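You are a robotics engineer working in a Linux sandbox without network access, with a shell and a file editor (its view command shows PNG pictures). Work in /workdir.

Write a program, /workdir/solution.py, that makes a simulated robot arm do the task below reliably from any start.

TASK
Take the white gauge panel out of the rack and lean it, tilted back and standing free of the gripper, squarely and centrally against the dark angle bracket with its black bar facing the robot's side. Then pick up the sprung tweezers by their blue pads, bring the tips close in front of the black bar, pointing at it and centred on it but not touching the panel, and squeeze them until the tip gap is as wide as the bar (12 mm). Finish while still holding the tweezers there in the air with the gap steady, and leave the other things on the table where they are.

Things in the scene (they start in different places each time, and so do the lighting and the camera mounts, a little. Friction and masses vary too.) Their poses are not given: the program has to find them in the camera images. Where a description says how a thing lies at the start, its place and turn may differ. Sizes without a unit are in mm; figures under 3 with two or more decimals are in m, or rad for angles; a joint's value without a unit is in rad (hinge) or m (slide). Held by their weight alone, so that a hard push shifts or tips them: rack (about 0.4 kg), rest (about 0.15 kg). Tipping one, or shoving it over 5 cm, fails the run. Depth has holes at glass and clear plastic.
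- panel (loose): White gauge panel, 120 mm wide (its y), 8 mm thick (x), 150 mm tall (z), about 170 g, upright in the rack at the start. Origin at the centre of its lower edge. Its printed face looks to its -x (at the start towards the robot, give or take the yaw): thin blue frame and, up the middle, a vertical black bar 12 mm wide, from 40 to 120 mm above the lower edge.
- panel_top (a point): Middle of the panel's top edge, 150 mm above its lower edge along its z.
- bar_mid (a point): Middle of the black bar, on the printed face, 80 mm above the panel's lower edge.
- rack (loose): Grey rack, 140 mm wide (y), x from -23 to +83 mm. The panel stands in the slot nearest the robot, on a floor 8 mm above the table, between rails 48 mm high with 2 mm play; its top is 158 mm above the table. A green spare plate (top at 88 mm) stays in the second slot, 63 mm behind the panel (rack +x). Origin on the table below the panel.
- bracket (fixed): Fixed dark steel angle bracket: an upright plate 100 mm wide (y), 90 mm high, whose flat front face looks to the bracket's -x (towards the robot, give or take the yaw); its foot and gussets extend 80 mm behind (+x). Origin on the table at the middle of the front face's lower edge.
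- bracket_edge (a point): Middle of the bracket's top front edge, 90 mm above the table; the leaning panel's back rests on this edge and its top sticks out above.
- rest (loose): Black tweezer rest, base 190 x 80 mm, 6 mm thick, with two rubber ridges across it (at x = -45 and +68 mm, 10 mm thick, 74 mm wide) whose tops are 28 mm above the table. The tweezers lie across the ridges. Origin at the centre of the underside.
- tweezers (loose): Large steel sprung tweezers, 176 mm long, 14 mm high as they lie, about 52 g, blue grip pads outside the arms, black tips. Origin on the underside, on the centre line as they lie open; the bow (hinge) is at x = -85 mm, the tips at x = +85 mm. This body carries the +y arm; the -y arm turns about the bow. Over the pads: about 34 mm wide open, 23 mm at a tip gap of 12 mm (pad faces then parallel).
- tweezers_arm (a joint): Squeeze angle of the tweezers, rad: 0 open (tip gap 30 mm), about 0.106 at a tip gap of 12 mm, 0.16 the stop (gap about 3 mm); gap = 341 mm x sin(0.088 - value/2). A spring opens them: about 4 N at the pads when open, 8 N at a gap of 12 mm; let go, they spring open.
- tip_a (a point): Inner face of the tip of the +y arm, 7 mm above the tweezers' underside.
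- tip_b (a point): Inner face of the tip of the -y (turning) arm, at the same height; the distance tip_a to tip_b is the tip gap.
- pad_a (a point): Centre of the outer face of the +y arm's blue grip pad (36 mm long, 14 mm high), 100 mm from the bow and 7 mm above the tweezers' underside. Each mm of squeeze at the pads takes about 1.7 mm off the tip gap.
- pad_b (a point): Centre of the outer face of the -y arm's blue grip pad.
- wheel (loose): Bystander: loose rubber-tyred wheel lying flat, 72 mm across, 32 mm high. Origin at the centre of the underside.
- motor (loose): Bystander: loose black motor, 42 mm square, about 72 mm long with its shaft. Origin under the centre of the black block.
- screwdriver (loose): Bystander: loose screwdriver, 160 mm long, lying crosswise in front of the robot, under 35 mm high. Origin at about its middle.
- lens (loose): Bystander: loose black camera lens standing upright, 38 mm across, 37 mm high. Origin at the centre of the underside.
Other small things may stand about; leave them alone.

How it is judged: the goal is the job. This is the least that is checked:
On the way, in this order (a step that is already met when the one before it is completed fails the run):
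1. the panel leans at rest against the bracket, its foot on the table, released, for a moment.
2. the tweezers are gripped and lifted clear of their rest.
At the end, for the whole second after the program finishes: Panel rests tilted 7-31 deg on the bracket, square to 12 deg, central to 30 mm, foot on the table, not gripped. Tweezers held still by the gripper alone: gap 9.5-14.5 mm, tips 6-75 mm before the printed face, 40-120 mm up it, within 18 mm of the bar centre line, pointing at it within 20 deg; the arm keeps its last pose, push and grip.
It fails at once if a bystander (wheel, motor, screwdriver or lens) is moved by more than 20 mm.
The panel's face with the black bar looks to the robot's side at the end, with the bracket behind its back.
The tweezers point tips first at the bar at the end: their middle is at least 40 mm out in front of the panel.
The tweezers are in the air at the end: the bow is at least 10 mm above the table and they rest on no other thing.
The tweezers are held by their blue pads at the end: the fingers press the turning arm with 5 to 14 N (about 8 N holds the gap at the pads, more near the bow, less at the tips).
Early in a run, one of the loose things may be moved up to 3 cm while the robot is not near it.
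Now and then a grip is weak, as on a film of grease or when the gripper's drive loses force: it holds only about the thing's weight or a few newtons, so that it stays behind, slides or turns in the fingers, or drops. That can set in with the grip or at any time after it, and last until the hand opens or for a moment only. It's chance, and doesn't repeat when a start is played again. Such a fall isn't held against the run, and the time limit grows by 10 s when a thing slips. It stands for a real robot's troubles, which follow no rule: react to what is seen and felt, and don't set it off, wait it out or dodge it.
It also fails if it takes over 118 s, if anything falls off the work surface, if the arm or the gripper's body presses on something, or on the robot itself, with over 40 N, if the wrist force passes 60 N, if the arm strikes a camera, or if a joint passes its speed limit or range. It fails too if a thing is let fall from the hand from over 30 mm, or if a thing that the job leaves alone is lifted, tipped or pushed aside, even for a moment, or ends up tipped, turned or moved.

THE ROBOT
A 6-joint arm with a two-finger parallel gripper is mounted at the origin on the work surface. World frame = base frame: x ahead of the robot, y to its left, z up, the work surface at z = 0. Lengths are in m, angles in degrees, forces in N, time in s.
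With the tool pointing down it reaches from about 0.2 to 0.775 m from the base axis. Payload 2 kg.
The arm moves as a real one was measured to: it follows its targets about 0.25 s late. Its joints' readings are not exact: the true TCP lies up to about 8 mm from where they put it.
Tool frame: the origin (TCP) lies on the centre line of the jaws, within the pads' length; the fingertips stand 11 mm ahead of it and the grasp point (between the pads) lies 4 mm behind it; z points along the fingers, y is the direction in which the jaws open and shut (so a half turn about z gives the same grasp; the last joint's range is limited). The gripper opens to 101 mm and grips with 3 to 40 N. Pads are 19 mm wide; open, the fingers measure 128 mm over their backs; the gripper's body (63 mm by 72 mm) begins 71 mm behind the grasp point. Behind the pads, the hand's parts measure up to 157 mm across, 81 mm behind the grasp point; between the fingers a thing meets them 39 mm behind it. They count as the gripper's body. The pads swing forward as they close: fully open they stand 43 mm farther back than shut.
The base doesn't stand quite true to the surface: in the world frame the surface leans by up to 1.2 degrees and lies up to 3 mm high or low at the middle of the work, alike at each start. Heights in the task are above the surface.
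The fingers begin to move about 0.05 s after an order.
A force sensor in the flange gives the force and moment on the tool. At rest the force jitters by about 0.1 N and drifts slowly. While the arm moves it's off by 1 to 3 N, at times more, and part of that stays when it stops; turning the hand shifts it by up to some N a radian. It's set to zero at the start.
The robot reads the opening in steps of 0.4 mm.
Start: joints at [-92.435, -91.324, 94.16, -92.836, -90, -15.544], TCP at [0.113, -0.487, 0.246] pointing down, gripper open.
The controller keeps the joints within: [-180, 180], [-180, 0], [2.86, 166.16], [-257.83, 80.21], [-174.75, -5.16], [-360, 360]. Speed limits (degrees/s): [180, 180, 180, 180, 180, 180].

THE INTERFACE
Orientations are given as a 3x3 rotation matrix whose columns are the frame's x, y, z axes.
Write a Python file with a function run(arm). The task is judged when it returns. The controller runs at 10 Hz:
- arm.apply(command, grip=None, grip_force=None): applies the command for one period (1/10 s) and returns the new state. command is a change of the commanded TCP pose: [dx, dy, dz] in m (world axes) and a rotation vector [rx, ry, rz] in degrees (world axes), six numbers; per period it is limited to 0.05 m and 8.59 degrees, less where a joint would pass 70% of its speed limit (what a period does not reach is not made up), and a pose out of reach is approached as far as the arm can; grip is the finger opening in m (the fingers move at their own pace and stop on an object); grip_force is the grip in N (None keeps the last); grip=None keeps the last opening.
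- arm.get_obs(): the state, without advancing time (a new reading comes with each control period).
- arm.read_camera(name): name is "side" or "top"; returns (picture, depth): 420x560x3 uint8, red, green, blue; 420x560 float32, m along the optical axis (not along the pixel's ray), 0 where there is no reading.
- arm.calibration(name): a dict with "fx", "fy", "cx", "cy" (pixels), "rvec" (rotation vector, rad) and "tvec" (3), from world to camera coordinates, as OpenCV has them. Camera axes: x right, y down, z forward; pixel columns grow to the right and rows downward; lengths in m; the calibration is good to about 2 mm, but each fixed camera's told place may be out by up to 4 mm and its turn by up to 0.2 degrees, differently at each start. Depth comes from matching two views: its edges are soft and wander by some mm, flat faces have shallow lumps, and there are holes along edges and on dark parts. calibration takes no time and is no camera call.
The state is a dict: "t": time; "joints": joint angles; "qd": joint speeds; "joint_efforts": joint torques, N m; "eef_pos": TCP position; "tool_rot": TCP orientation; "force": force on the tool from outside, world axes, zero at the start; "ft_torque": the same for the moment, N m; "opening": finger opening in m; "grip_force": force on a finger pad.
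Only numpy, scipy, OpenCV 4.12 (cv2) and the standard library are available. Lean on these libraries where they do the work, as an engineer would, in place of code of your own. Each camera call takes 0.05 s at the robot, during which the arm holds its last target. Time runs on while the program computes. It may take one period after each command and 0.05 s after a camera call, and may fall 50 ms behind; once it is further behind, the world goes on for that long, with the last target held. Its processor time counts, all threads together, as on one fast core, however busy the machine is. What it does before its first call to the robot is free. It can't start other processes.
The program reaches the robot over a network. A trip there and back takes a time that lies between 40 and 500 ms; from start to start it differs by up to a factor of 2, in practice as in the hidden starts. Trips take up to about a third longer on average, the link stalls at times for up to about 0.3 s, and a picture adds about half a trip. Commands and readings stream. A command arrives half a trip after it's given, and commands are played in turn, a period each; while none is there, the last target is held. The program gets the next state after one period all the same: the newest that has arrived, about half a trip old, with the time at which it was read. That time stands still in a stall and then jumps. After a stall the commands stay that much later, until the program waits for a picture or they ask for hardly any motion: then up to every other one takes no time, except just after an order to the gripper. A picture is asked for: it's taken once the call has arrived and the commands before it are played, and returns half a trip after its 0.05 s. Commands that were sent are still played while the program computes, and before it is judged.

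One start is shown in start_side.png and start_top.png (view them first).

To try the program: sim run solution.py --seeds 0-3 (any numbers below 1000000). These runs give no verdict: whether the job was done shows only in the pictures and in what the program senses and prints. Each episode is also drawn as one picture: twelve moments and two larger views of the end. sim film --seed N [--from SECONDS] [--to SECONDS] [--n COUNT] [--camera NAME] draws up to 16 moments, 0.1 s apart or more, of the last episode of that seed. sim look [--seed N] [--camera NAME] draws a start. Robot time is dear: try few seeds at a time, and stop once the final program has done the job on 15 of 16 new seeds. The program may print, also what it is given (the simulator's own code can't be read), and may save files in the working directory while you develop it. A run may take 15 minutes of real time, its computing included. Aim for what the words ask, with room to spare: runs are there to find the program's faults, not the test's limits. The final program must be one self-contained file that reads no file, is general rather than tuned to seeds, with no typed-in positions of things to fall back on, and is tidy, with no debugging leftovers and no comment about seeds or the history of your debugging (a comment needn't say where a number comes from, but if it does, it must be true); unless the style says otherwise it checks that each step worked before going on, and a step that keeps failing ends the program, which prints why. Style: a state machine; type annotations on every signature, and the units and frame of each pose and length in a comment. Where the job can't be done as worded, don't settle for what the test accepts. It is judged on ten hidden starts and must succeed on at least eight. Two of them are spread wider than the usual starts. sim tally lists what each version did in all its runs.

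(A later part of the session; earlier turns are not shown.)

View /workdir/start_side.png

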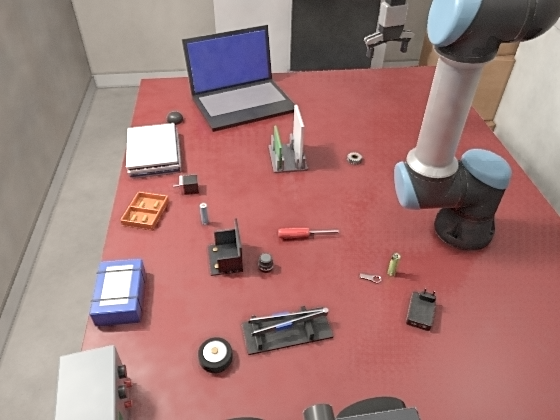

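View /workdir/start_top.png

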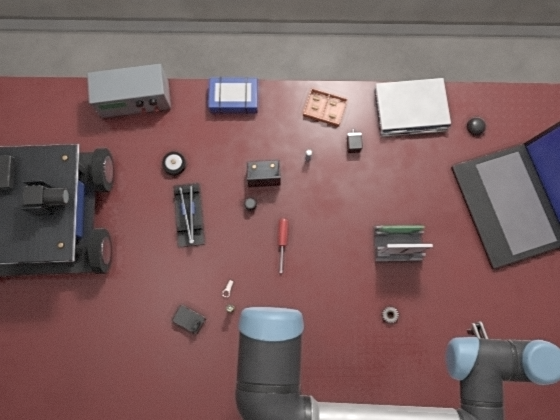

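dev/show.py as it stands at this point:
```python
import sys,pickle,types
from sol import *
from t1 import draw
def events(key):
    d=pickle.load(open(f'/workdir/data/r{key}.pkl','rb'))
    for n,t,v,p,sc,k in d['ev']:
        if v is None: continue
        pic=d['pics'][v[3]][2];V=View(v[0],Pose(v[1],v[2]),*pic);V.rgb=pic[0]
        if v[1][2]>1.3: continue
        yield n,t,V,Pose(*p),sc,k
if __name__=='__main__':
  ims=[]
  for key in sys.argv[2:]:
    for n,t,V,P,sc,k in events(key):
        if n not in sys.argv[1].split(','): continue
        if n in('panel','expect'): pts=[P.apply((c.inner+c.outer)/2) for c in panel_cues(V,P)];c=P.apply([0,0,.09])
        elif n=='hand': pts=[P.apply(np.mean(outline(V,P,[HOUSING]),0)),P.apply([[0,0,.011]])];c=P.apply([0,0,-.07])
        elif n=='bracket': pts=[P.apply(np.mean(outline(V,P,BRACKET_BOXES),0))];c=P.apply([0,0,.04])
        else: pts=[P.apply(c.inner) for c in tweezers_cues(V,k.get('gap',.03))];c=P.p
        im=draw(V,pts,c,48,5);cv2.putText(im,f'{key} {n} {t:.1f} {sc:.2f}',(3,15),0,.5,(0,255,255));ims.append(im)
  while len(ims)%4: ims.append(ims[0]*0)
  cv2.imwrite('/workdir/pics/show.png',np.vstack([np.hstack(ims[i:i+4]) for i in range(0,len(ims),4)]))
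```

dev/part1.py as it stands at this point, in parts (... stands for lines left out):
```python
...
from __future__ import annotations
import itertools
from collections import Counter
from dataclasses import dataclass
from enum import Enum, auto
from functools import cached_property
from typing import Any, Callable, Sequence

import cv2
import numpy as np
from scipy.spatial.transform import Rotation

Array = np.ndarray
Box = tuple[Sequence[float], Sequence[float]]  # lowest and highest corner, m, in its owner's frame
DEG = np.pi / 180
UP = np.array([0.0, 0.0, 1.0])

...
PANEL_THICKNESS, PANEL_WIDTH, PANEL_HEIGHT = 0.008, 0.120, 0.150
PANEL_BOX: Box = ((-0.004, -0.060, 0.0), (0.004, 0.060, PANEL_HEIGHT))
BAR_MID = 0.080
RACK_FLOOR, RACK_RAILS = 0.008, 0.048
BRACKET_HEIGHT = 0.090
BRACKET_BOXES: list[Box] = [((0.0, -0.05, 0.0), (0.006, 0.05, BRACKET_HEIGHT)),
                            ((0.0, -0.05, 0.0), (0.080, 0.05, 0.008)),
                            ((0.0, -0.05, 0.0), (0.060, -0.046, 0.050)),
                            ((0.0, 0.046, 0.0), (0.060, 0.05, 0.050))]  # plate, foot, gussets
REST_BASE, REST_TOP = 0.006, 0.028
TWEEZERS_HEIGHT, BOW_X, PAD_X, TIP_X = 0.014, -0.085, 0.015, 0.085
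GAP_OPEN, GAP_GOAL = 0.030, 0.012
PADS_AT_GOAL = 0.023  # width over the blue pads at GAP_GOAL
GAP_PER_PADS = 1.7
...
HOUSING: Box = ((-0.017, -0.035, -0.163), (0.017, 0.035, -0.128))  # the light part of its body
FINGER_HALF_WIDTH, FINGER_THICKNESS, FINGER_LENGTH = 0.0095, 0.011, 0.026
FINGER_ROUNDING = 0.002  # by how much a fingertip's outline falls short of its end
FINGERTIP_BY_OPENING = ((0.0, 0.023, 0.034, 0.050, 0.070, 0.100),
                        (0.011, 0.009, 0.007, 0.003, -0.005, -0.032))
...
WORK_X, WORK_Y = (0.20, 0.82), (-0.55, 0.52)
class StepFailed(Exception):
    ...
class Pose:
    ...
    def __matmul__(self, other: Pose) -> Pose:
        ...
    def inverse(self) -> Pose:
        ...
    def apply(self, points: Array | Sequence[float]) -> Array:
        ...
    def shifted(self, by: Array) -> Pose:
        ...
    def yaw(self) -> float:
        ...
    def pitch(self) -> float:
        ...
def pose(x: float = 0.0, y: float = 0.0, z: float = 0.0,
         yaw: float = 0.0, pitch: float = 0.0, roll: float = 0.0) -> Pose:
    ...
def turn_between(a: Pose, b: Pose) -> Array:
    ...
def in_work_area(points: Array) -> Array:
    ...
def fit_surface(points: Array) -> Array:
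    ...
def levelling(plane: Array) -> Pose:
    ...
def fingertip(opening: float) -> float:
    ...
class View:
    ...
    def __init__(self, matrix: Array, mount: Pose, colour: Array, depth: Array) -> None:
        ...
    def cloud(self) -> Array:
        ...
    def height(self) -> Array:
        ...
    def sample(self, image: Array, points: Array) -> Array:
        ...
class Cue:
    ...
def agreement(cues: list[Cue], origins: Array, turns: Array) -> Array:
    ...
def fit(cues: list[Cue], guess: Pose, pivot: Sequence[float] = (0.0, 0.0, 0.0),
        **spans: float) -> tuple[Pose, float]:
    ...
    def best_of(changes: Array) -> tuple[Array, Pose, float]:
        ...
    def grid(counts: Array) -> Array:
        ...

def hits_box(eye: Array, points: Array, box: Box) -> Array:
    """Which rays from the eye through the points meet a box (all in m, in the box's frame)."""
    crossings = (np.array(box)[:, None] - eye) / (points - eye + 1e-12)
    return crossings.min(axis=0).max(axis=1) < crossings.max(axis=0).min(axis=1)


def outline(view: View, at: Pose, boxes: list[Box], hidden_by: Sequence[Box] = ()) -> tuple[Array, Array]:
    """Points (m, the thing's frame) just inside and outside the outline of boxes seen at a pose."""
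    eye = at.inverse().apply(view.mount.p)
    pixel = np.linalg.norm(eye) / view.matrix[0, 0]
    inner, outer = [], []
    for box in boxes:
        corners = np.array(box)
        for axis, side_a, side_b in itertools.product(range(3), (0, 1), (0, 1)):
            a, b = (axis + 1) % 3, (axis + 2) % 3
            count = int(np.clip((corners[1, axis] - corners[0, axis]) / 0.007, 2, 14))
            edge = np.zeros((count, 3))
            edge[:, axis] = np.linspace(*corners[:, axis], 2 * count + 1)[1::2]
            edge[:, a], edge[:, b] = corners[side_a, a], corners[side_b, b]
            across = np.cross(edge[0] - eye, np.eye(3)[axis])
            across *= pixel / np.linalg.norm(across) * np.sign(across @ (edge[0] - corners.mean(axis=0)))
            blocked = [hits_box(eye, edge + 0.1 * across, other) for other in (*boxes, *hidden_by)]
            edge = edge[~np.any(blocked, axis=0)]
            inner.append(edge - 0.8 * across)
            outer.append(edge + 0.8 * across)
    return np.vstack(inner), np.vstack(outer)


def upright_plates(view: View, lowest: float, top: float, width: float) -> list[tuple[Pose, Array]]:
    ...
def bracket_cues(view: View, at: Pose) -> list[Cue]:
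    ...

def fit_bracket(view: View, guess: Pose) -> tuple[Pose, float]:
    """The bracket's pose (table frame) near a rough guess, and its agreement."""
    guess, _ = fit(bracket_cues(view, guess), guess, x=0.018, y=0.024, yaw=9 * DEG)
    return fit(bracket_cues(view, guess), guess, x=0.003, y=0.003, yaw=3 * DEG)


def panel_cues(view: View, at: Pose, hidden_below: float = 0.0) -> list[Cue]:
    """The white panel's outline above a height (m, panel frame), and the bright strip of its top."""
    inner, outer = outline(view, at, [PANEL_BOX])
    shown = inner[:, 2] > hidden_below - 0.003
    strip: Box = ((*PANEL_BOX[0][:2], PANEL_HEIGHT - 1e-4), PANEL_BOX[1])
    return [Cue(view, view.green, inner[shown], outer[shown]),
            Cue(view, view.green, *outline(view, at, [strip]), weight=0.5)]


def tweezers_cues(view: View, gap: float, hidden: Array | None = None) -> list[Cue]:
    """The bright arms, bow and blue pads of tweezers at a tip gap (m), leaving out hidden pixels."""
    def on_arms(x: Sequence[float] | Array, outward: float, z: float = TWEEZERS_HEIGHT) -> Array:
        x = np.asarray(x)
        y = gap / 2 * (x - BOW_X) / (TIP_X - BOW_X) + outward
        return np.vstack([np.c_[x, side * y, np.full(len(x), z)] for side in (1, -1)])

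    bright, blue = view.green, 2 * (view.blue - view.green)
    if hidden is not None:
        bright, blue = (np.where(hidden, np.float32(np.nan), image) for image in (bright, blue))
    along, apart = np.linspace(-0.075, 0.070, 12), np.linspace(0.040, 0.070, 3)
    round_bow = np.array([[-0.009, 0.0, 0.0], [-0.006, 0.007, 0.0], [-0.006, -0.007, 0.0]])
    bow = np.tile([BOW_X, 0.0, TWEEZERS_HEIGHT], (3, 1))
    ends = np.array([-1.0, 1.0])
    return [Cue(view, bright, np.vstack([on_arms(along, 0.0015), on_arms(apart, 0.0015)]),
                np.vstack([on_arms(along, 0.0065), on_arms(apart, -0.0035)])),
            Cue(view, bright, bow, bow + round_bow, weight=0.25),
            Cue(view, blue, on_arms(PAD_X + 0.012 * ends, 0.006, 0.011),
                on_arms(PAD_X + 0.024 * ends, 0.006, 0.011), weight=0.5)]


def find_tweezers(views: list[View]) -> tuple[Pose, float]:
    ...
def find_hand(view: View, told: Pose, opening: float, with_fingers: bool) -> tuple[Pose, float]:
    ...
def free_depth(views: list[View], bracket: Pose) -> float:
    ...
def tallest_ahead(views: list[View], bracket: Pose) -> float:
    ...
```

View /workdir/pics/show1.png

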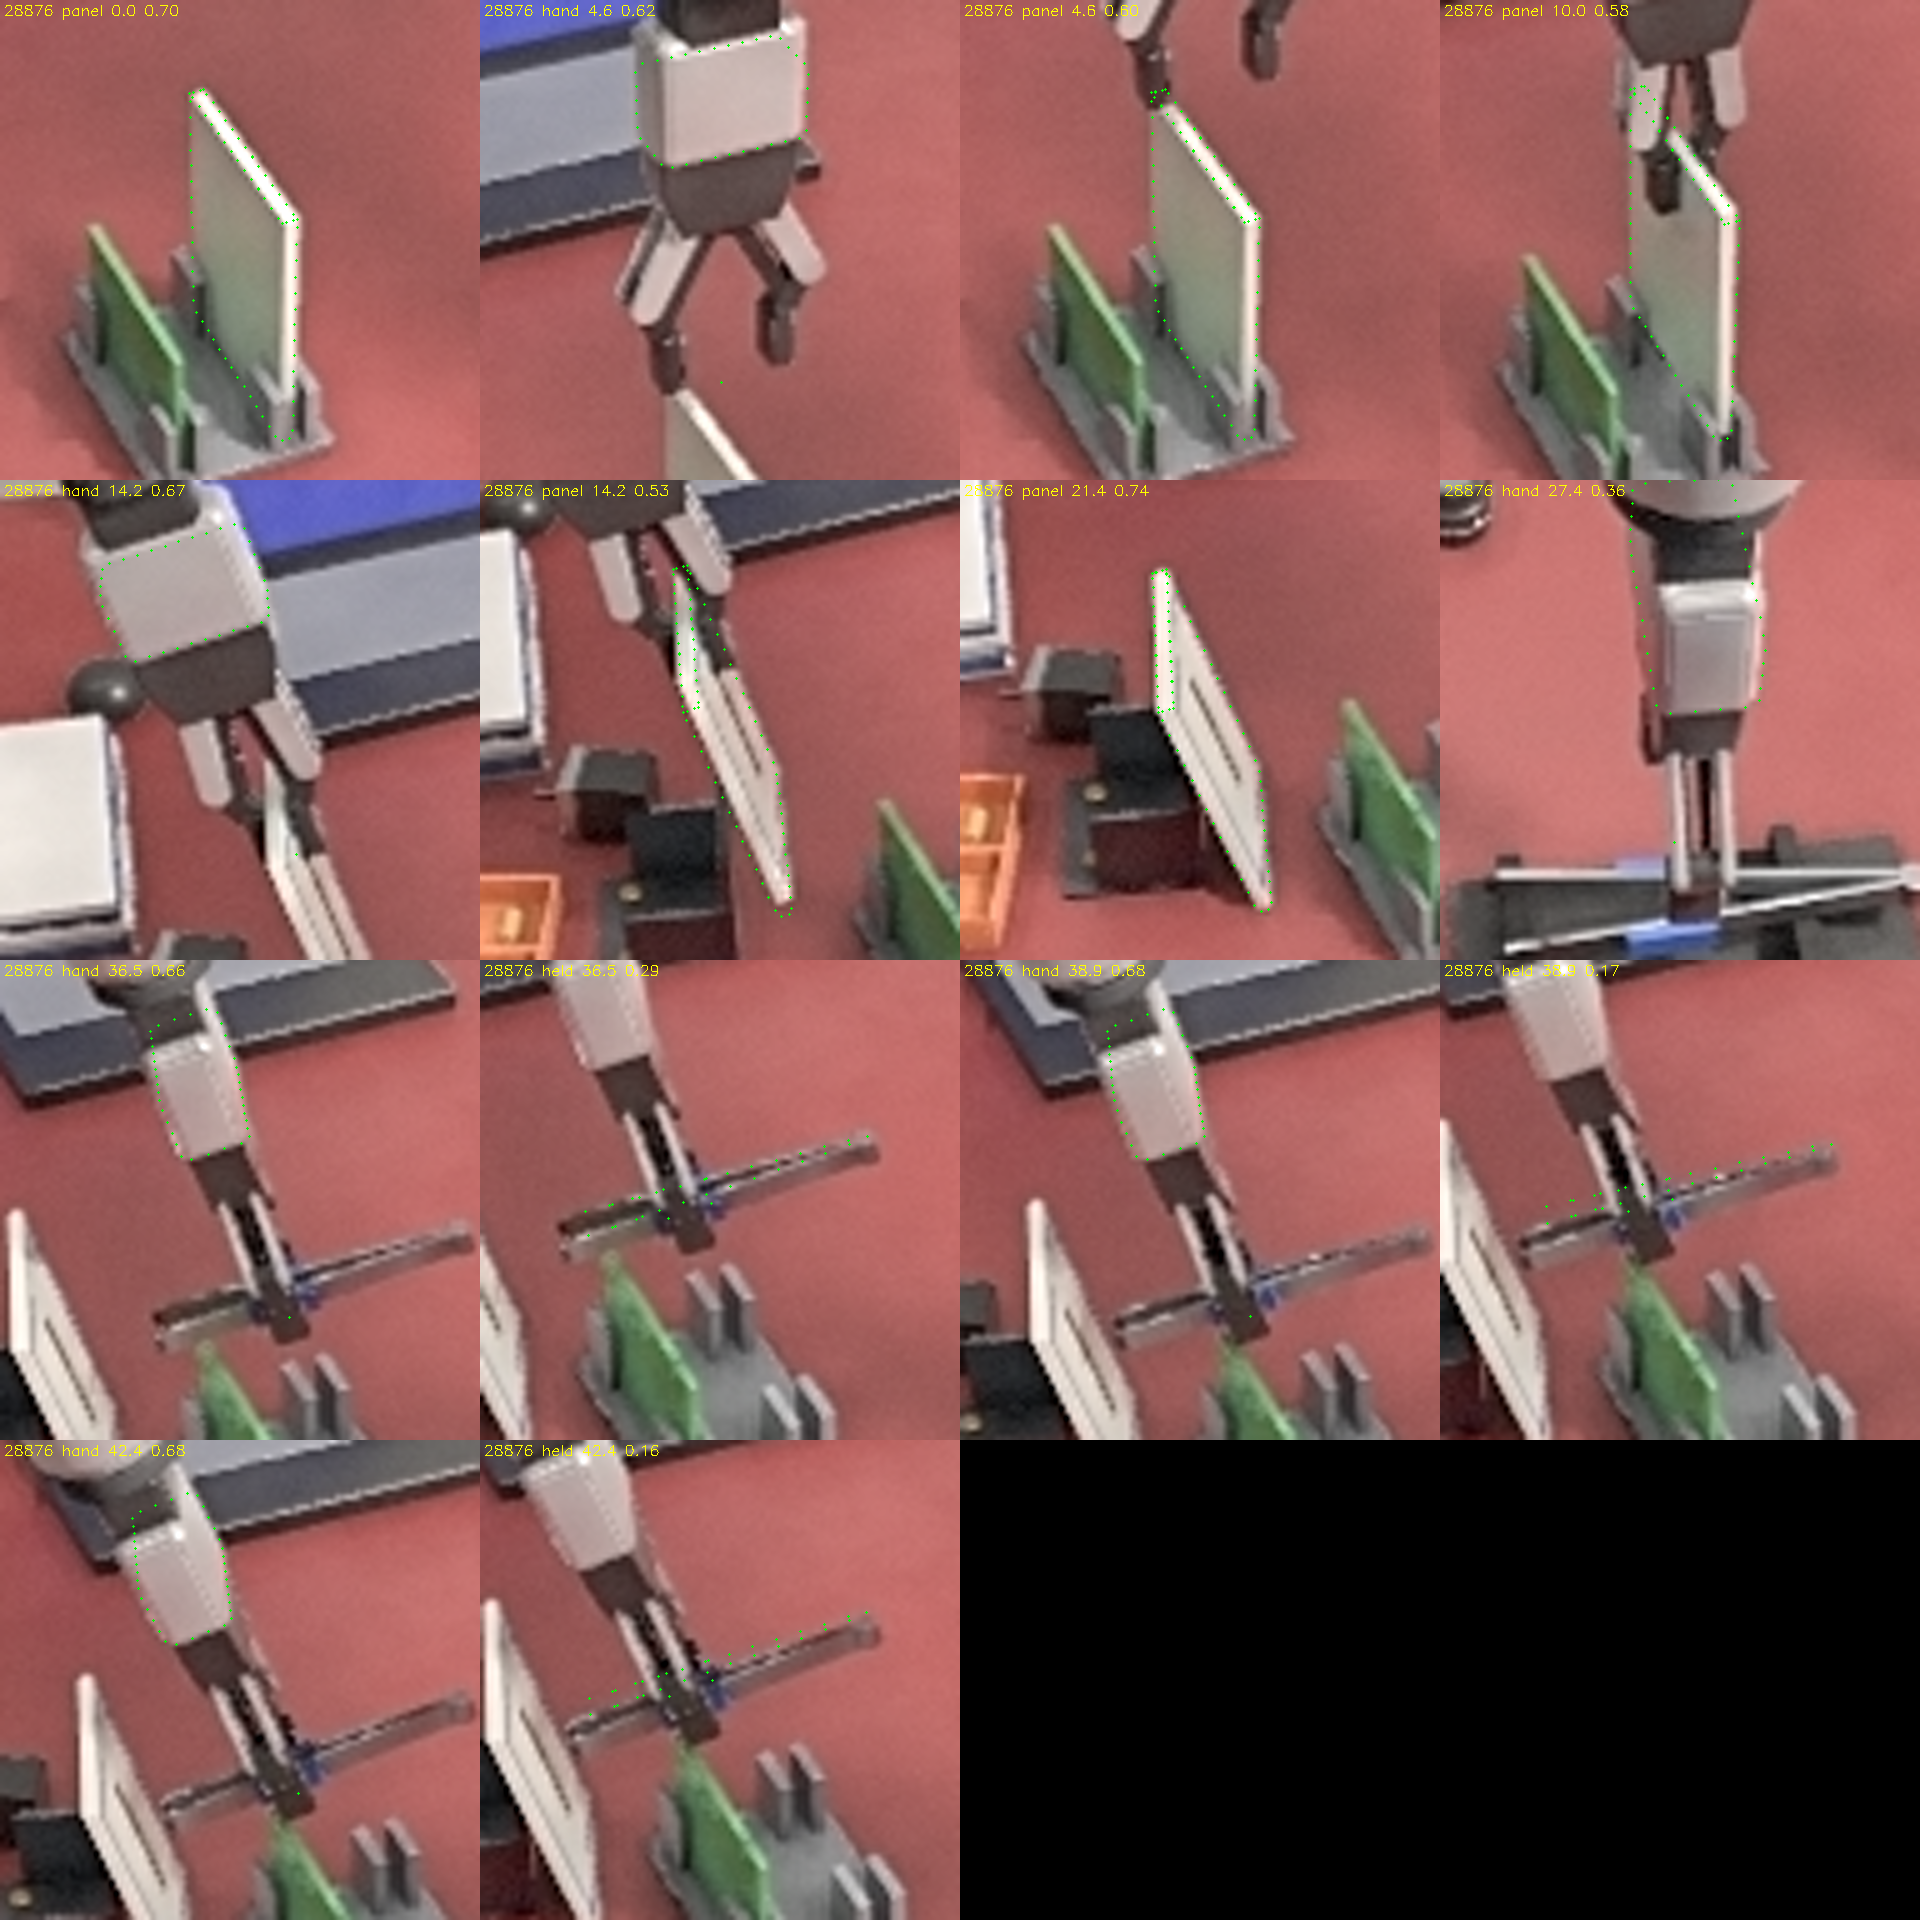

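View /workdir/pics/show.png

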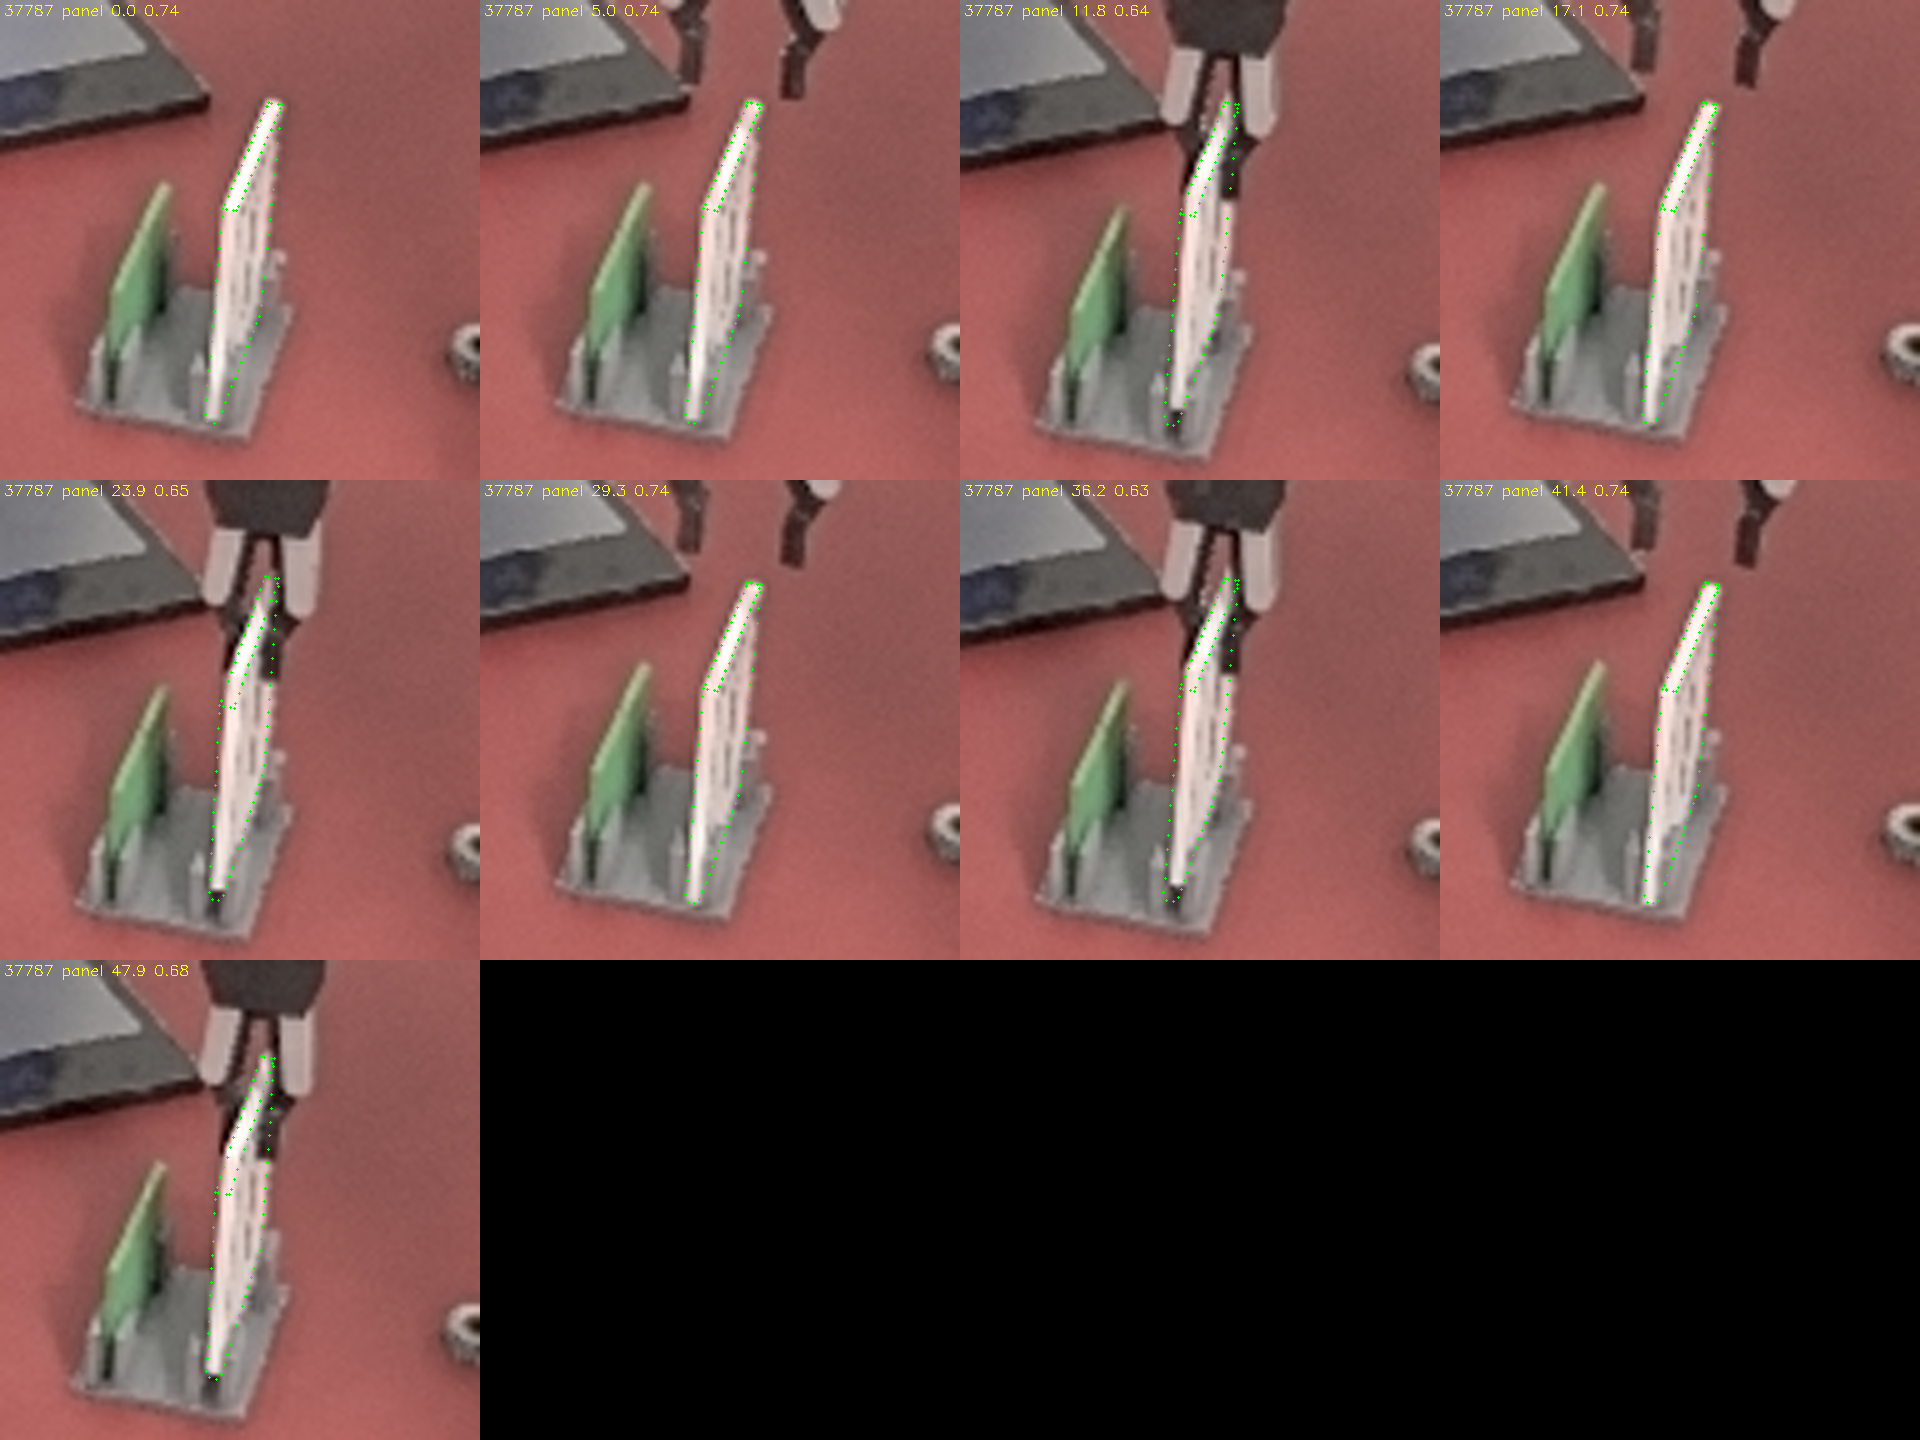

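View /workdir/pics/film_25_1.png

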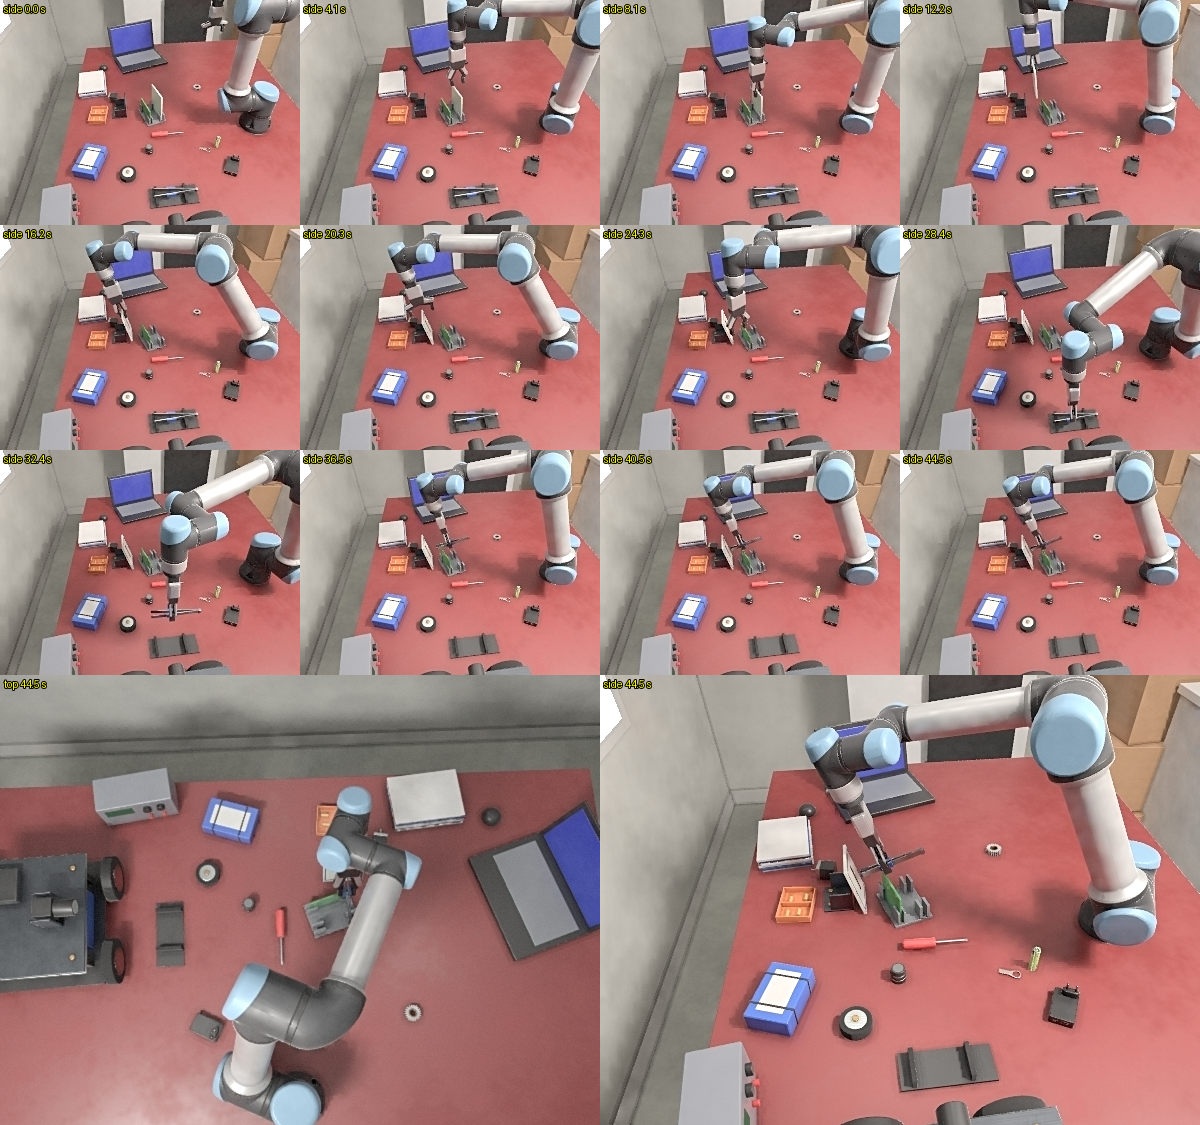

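```bash
cd /workdir; cat > dev/t6.py <<'E'
from show import *
np.set_printoptions(precision=2,suppress=True,linewidth=220)
for key,ts in((37787,(11.8,23.9)),(28876,(10.0,14.2))):
  last=None
  for n,t,V,P,sc,k in events(key):
    if n=='panel' and any(abs(t-x)<.06 for x in ts):
        R=Rotation.from_rotvec(k['rot']*1e3*DEG).as_matrix().T@P.r;E=Pose(P.p-R@k['d'],R)
        cues=panel_cues(V,E,.048 if abs(t-14.2)>.1 else 0);out=[]
        for z in np.arange(-.03,.0101,.0025):
            xs=np.arange(-.008,.008,.0005);o=np.array([E.apply([x,0,z]) for x in xs]);s=agreement(cues,o,np.tile(E.r,(len(xs),1,1)));out.append((z*1e3,xs[s.argmax()]*1e3,s.max()))
        print(key,t);print(np.array(out).T)
ims=[]
for n,t,V,P,sc,k in events(28876):
    if n=='held':
        a=draw(V,[],P.p,48,5);V.rgb=cv2.applyColorMap(np.clip(np.nan_to_num(V.height)/.2*255,0,255).astype('u1'),cv2.COLORMAP_TURBO)[...,::-1].copy();V.rgb[np.isnan(V.depth)]=255
        b=draw(V,[],P.p,48,5);V.rgb=np.dstack([np.clip((V.green-V.red)*2+200,0,255).astype('u1')]*3);ims.append(np.hstack([a,b,draw(V,[],P.p,48,5)]))
cv2.imwrite('pics/show.png',np.vstack(ims[:2]))
E
python3 dev/t6.py
```

View /workdir/pics/show.png

```text
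37787 11.85
[[-30.   -27.5  -25.   -22.5  -20.   -17.5  -15.   -12.5  -10.    -7.5   -5.    -2.5   -0.     2.5    5.     7.5   10.  ]
 [  4.     3.5    3.     2.5    2.5    2.5    2.5    2.5    2.5    2.5    2.5    2.5    1.5    1.     0.     0.    -2.5 ]
 [  0.44   0.49   0.53   0.57   0.6    0.61   0.63   0.63   0.62   0.6    0.58   0.53   0.48   0.43   0.38   0.34   0.3 ]]
37787 23.925
[[-30.   -27.5  -25.   -22.5  -20.   -17.5  -15.   -12.5  -10.    -7.5   -5.    -2.5   -0.     2.5    5.     7.5   10.  ]
 [  4.     3.5    3.     3.     3.     3.     2.5    2.5    2.5    2.5    2.5    2.     2.     1.5    0.5    0.    -2.5 ]
 [  0.46   0.48   0.51   0.56   0.6    0.62   0.63   0.63   0.63   0.62   0.59   0.56   0.51   0.44   0.39   0.34   0.3 ]]
28876 10.0
[[-30.   -27.5  -25.   -22.5  -20.   -17.5  -15.   -12.5  -10.    -7.5   -5.    -2.5   -0.     2.5    5.     7.5   10.  ]
 [ -0.5    0.5    0.5    1.    -8.    -6.5   -5.    -4.    -3.    -2.5   -2.5   -1.5    0.     0.5    0.5    1.     3.  ]
 [  0.25   0.25   0.22   0.19   0.28   0.35   0.43   0.5    0.54   0.57   0.57   0.57   0.55   0.52   0.48   0.42   0.35]]
28876 14.1667
[[-30.   -27.5  -25.   -22.5  -20.   -17.5  -15.   -12.5  -10.    -7.5   -5.    -2.5   -0.     2.5    5.     7.5   10.  ]
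 [  7.5    7.5    7.     6.5    6.     6.     6.     5.5    5.5    5.     5.     4.     4.     2.5    2.     0.5    0.5 ]
 [  0.25   0.33   0.38   0.43   0.45   0.47   0.5    0.52   0.52   0.51   0.5    0.5    0.48   0.46   0.45   0.44   0.43]]
```

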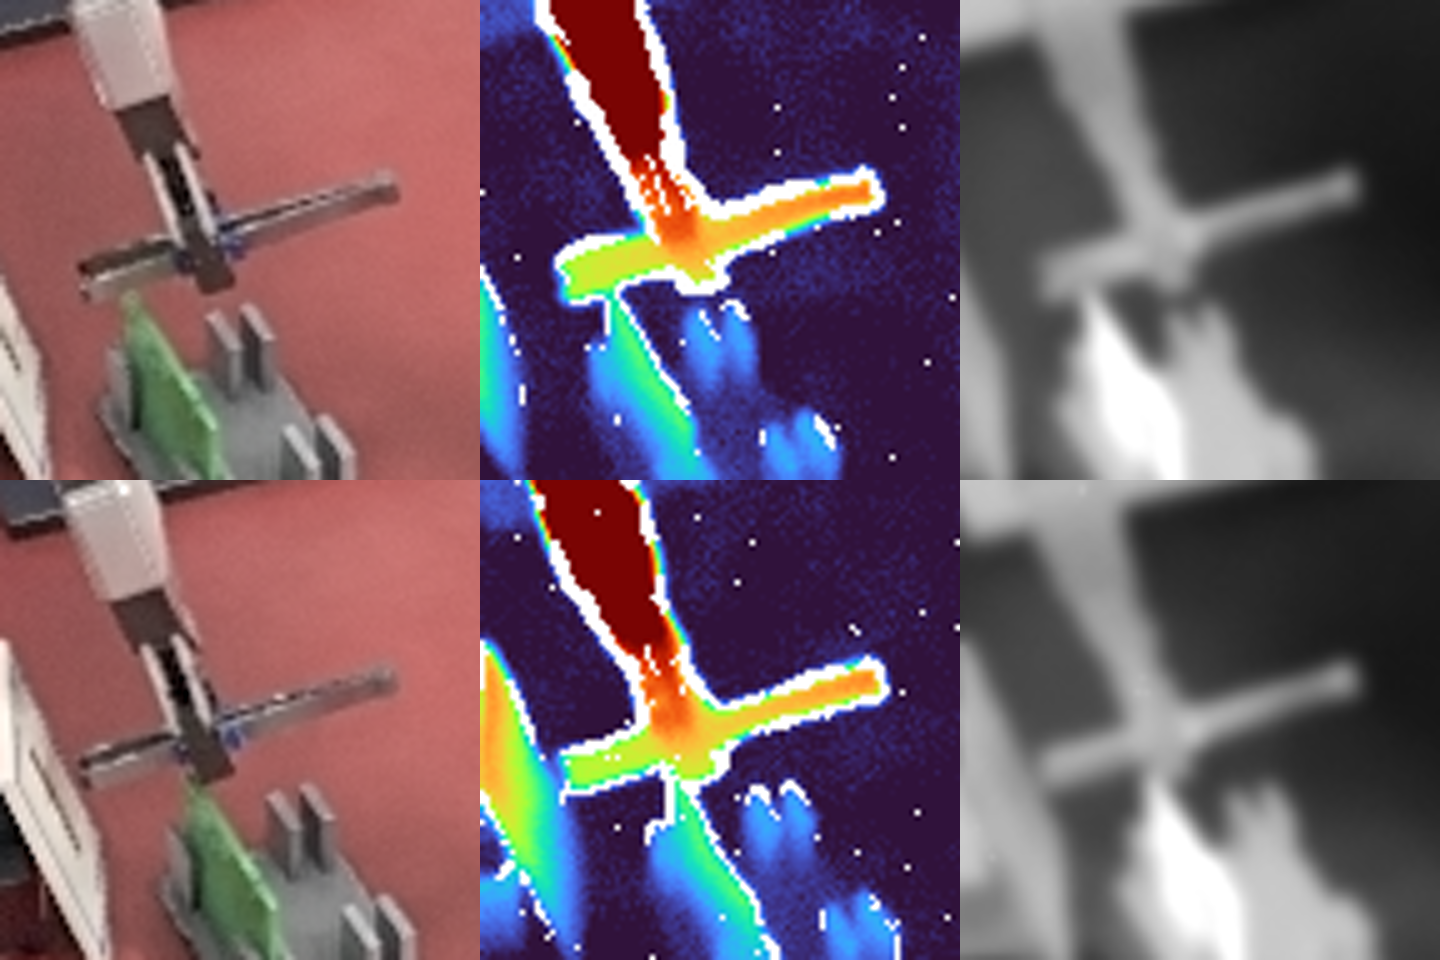

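```bash
cd /workdir; python3 - <<'E'
s=open('dev/part1.py').read()
a=s.index('def outline(');b=s.index('    eye = at.inverse().apply(view.mount.p)\n    pixel')
s=s[:a]+'''def outline(view: View, at: Pose, boxes: list[Box], margin: float = 0.8) -> tuple[Array, Array]:
    """Points (m, the thing's frame) a margin (pixels) inside and outside the outline of boxes at a pose."""
'''+s[b:]
s=s.replace("(*boxes, *hidden_by)","boxes").replace("0.8 * across","margin * across")
a=s.index('def panel_cues(');b=s.index('def tweezers_cues(')
s=s[:a]+'''def panel_cues(view: View, at: Pose) -> list[Cue]:
    """The white panel's outline, the bright strip of its top, and the lower end of its nearer edge."""
    strip: Box = ((*PANEL_BOX[0][:2], PANEL_HEIGHT - 1e-4), PANEL_BOX[1])
    nearer = np.sign(at.inverse().apply(view.mount.p)[1]) * PANEL_WIDTH / 2
    end = np.array([[-0.002, nearer, 0.0], [0.002, nearer, 0.0]])
    return [Cue(view, view.green, *outline(view, at, [PANEL_BOX])),
            Cue(view, view.green, *outline(view, at, [strip]), weight=0.5),
            Cue(view, view.green, end + 0.004 * UP, end - 0.004 * UP, weight=0.3)]


def held_tweezers_cues(view: View, at: Pose, gap: float) -> list[Cue]:
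    """The outline of tweezers in the air at a tip gap (m): nearer and less red than what is behind."""
    stations = np.linspace(BOW_X - 0.006, TIP_X, 5)
    half_widths = 0.003 + gap / 2 * np.linspace(0.125, 0.875, 4)
    boxes = [((x0, -y, 0.0), (x1, y, TWEEZERS_HEIGHT)) for x0, x1, y in zip(stations, stations[1:], half_widths)]
    nearest = ndimage.distance_transform_edt(np.isnan(view.depth), return_distances=False, return_indices=True)
    nearness = -500 * cv2.GaussianBlur(view.depth[tuple(nearest)], (0, 0), 1.0)
    inner, outer = outline(view, at, boxes, margin=2.0)
    free = np.abs(inner[:, 0] - PAD_X) > 0.022
    ends = (inner[:, 0] < stations[0] + 0.007) | (inner[:, 0] > stations[-1] - 0.007)
    return [Cue(view, image, inner[part], outer[part], weight)
            for image in (nearness, view.green - view.red) for part, weight in ((free, 1.0), (ends, 0.4))]


'''+s[b:]
s=s.replace("from scipy.spatial","from scipy import ndimage\nfrom scipy.spatial")
open('dev/part1.py','w').write(s)
E
cat dev/part1.py dev/part2.py > dev/sol.py
cat > dev/t6.py <<'E'
from show import *
import time
np.set_printoptions(precision=2,suppress=True,linewidth=220)
ims=[]
for key,ts in ((37787,(11.8,23.9,36.2,47.9)),(28876,(10.0,14.2))):
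  for n,t,V,P,sc,k in events(key):
    if n=='panel' and any(abs(t-x)<.06 for x in ts):
        R=Rotation.from_rotvec(k['rot']*1e3*DEG).as_matrix().T@P.r;E=Pose(P.p-R@k['d'],R)
        cues=panel_cues(V,E);t0=time.time()
        for kw in ({},dict(pitch=2*DEG),dict(pitch=2*DEG,yaw=2*DEG)):
            s,sc=fit(cues,E@pose(z=-.012),(0,0,.13),x=.006,z=.021,**kw);D=E.inverse()@s;print(key,t,D.p*1e3,round(D.pitch/DEG,1),round(D.yaw/DEG,1),round(sc,2))
        ims.append(draw(V,[s.apply((c.inner+c.outer)/2) for c in cues],s.apply([0,0,.08]),48,5))
for n,t,V,P,sc,k in events(28876):
    if n=='held':
        G=P@pose(.015,0,.007)@pose(pitch=-k['pitch']*1e3*DEG)@pose(-.015,0,-.007)@pose(*-k['d']);t0=time.time()
        cues=held_tweezers_cues(V,G,k['gap']);s,sc=fit(cues,G,(.015,0,.007),x=.015,z=.009,pitch=30*DEG);D=G.inverse()@s
        print(t,D.p*1e3,D.pitch/DEG,sc,time.time()-t0,fit(cues,G@pose(z=.05),(.015,0,.007),x=.015,z=.009,pitch=30*DEG)[1]);ims.append(draw(V,[s.apply((c.inner+c.outer)/2) for c in cues],s.p,48,5))
cv2.imwrite('pics/show.png',np.vstack([np.hstack(ims[i*3:i*3+3]) for i in range(3)]))
E
python3 dev/t6.py
```

View /workdir/pics/show.png

```text
37787 11.85 [ 0.75  0.   -1.88] 0.0 -0.0 0.56
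37787 11.85 [ 0.55 -0.   -3.36] 0.8 -0.0 0.58
37787 11.85 [ 0.65 -0.03 -1.87] 0.4 1.9 0.63
37787 23.925 [ 1.5  -0.   -3.38] -0.0 0.0 0.61
37787 23.925 [ 1.02 -0.   -3.  ] 0.4 0.0 0.62
37787 23.925 [ 1.02 -0.02 -3.  ] 0.4 1.5 0.65
37787 36.1583 [ 0.75  0.   -3.  ] 0.0 0.0 0.57
37787 36.1583 [ 0.55  0.   -4.11] 0.7 0.0 0.6
37787 36.1583 [ 0.65 -0.03 -2.62] 0.4 1.9 0.64
37787 47.9417 [ 1.88  0.   -4.12] -0.0 0.0 0.66
37787 47.9417 [ 1.02  0.   -4.5 ] 0.4 0.0 0.66
37787 47.9417 [ 1.4  -0.02 -4.5 ] 0.4 1.5 0.7
28876 10.0 [-1.12  0.   -2.25] 0.0 -0.0 0.55
28876 10.0 [-0.27  0.   -1.87] -0.4 -0.0 0.56
28876 10.0 [-0.65 -0.01 -1.87] -0.4 -0.4 0.56
28876 14.1667 [ 2.25 -0.    2.62] -0.0 -0.0 0.51
28876 14.1667 [1.67 0.   1.89] 0.8 -0.0 0.52
28876 14.1667 [ 2.8  -0.08  1.89] 0.7 2.6 0.56
36.525 [-0.38  0.    0.75] -9.920511100981986e-15 0.6411929428577423 0.02554178237915039 0.27061526796647484
38.9167 [-2.2   0.   -0.85] -0.37500000000000905 0.632003630910601 0.02448892593383789 0.24005123813237464
42.4 [-2.25 -0.   -0.38] -2.9530010010580856e-15 0.5907266427363669 0.02504444122314453 0.19090544432401657
```

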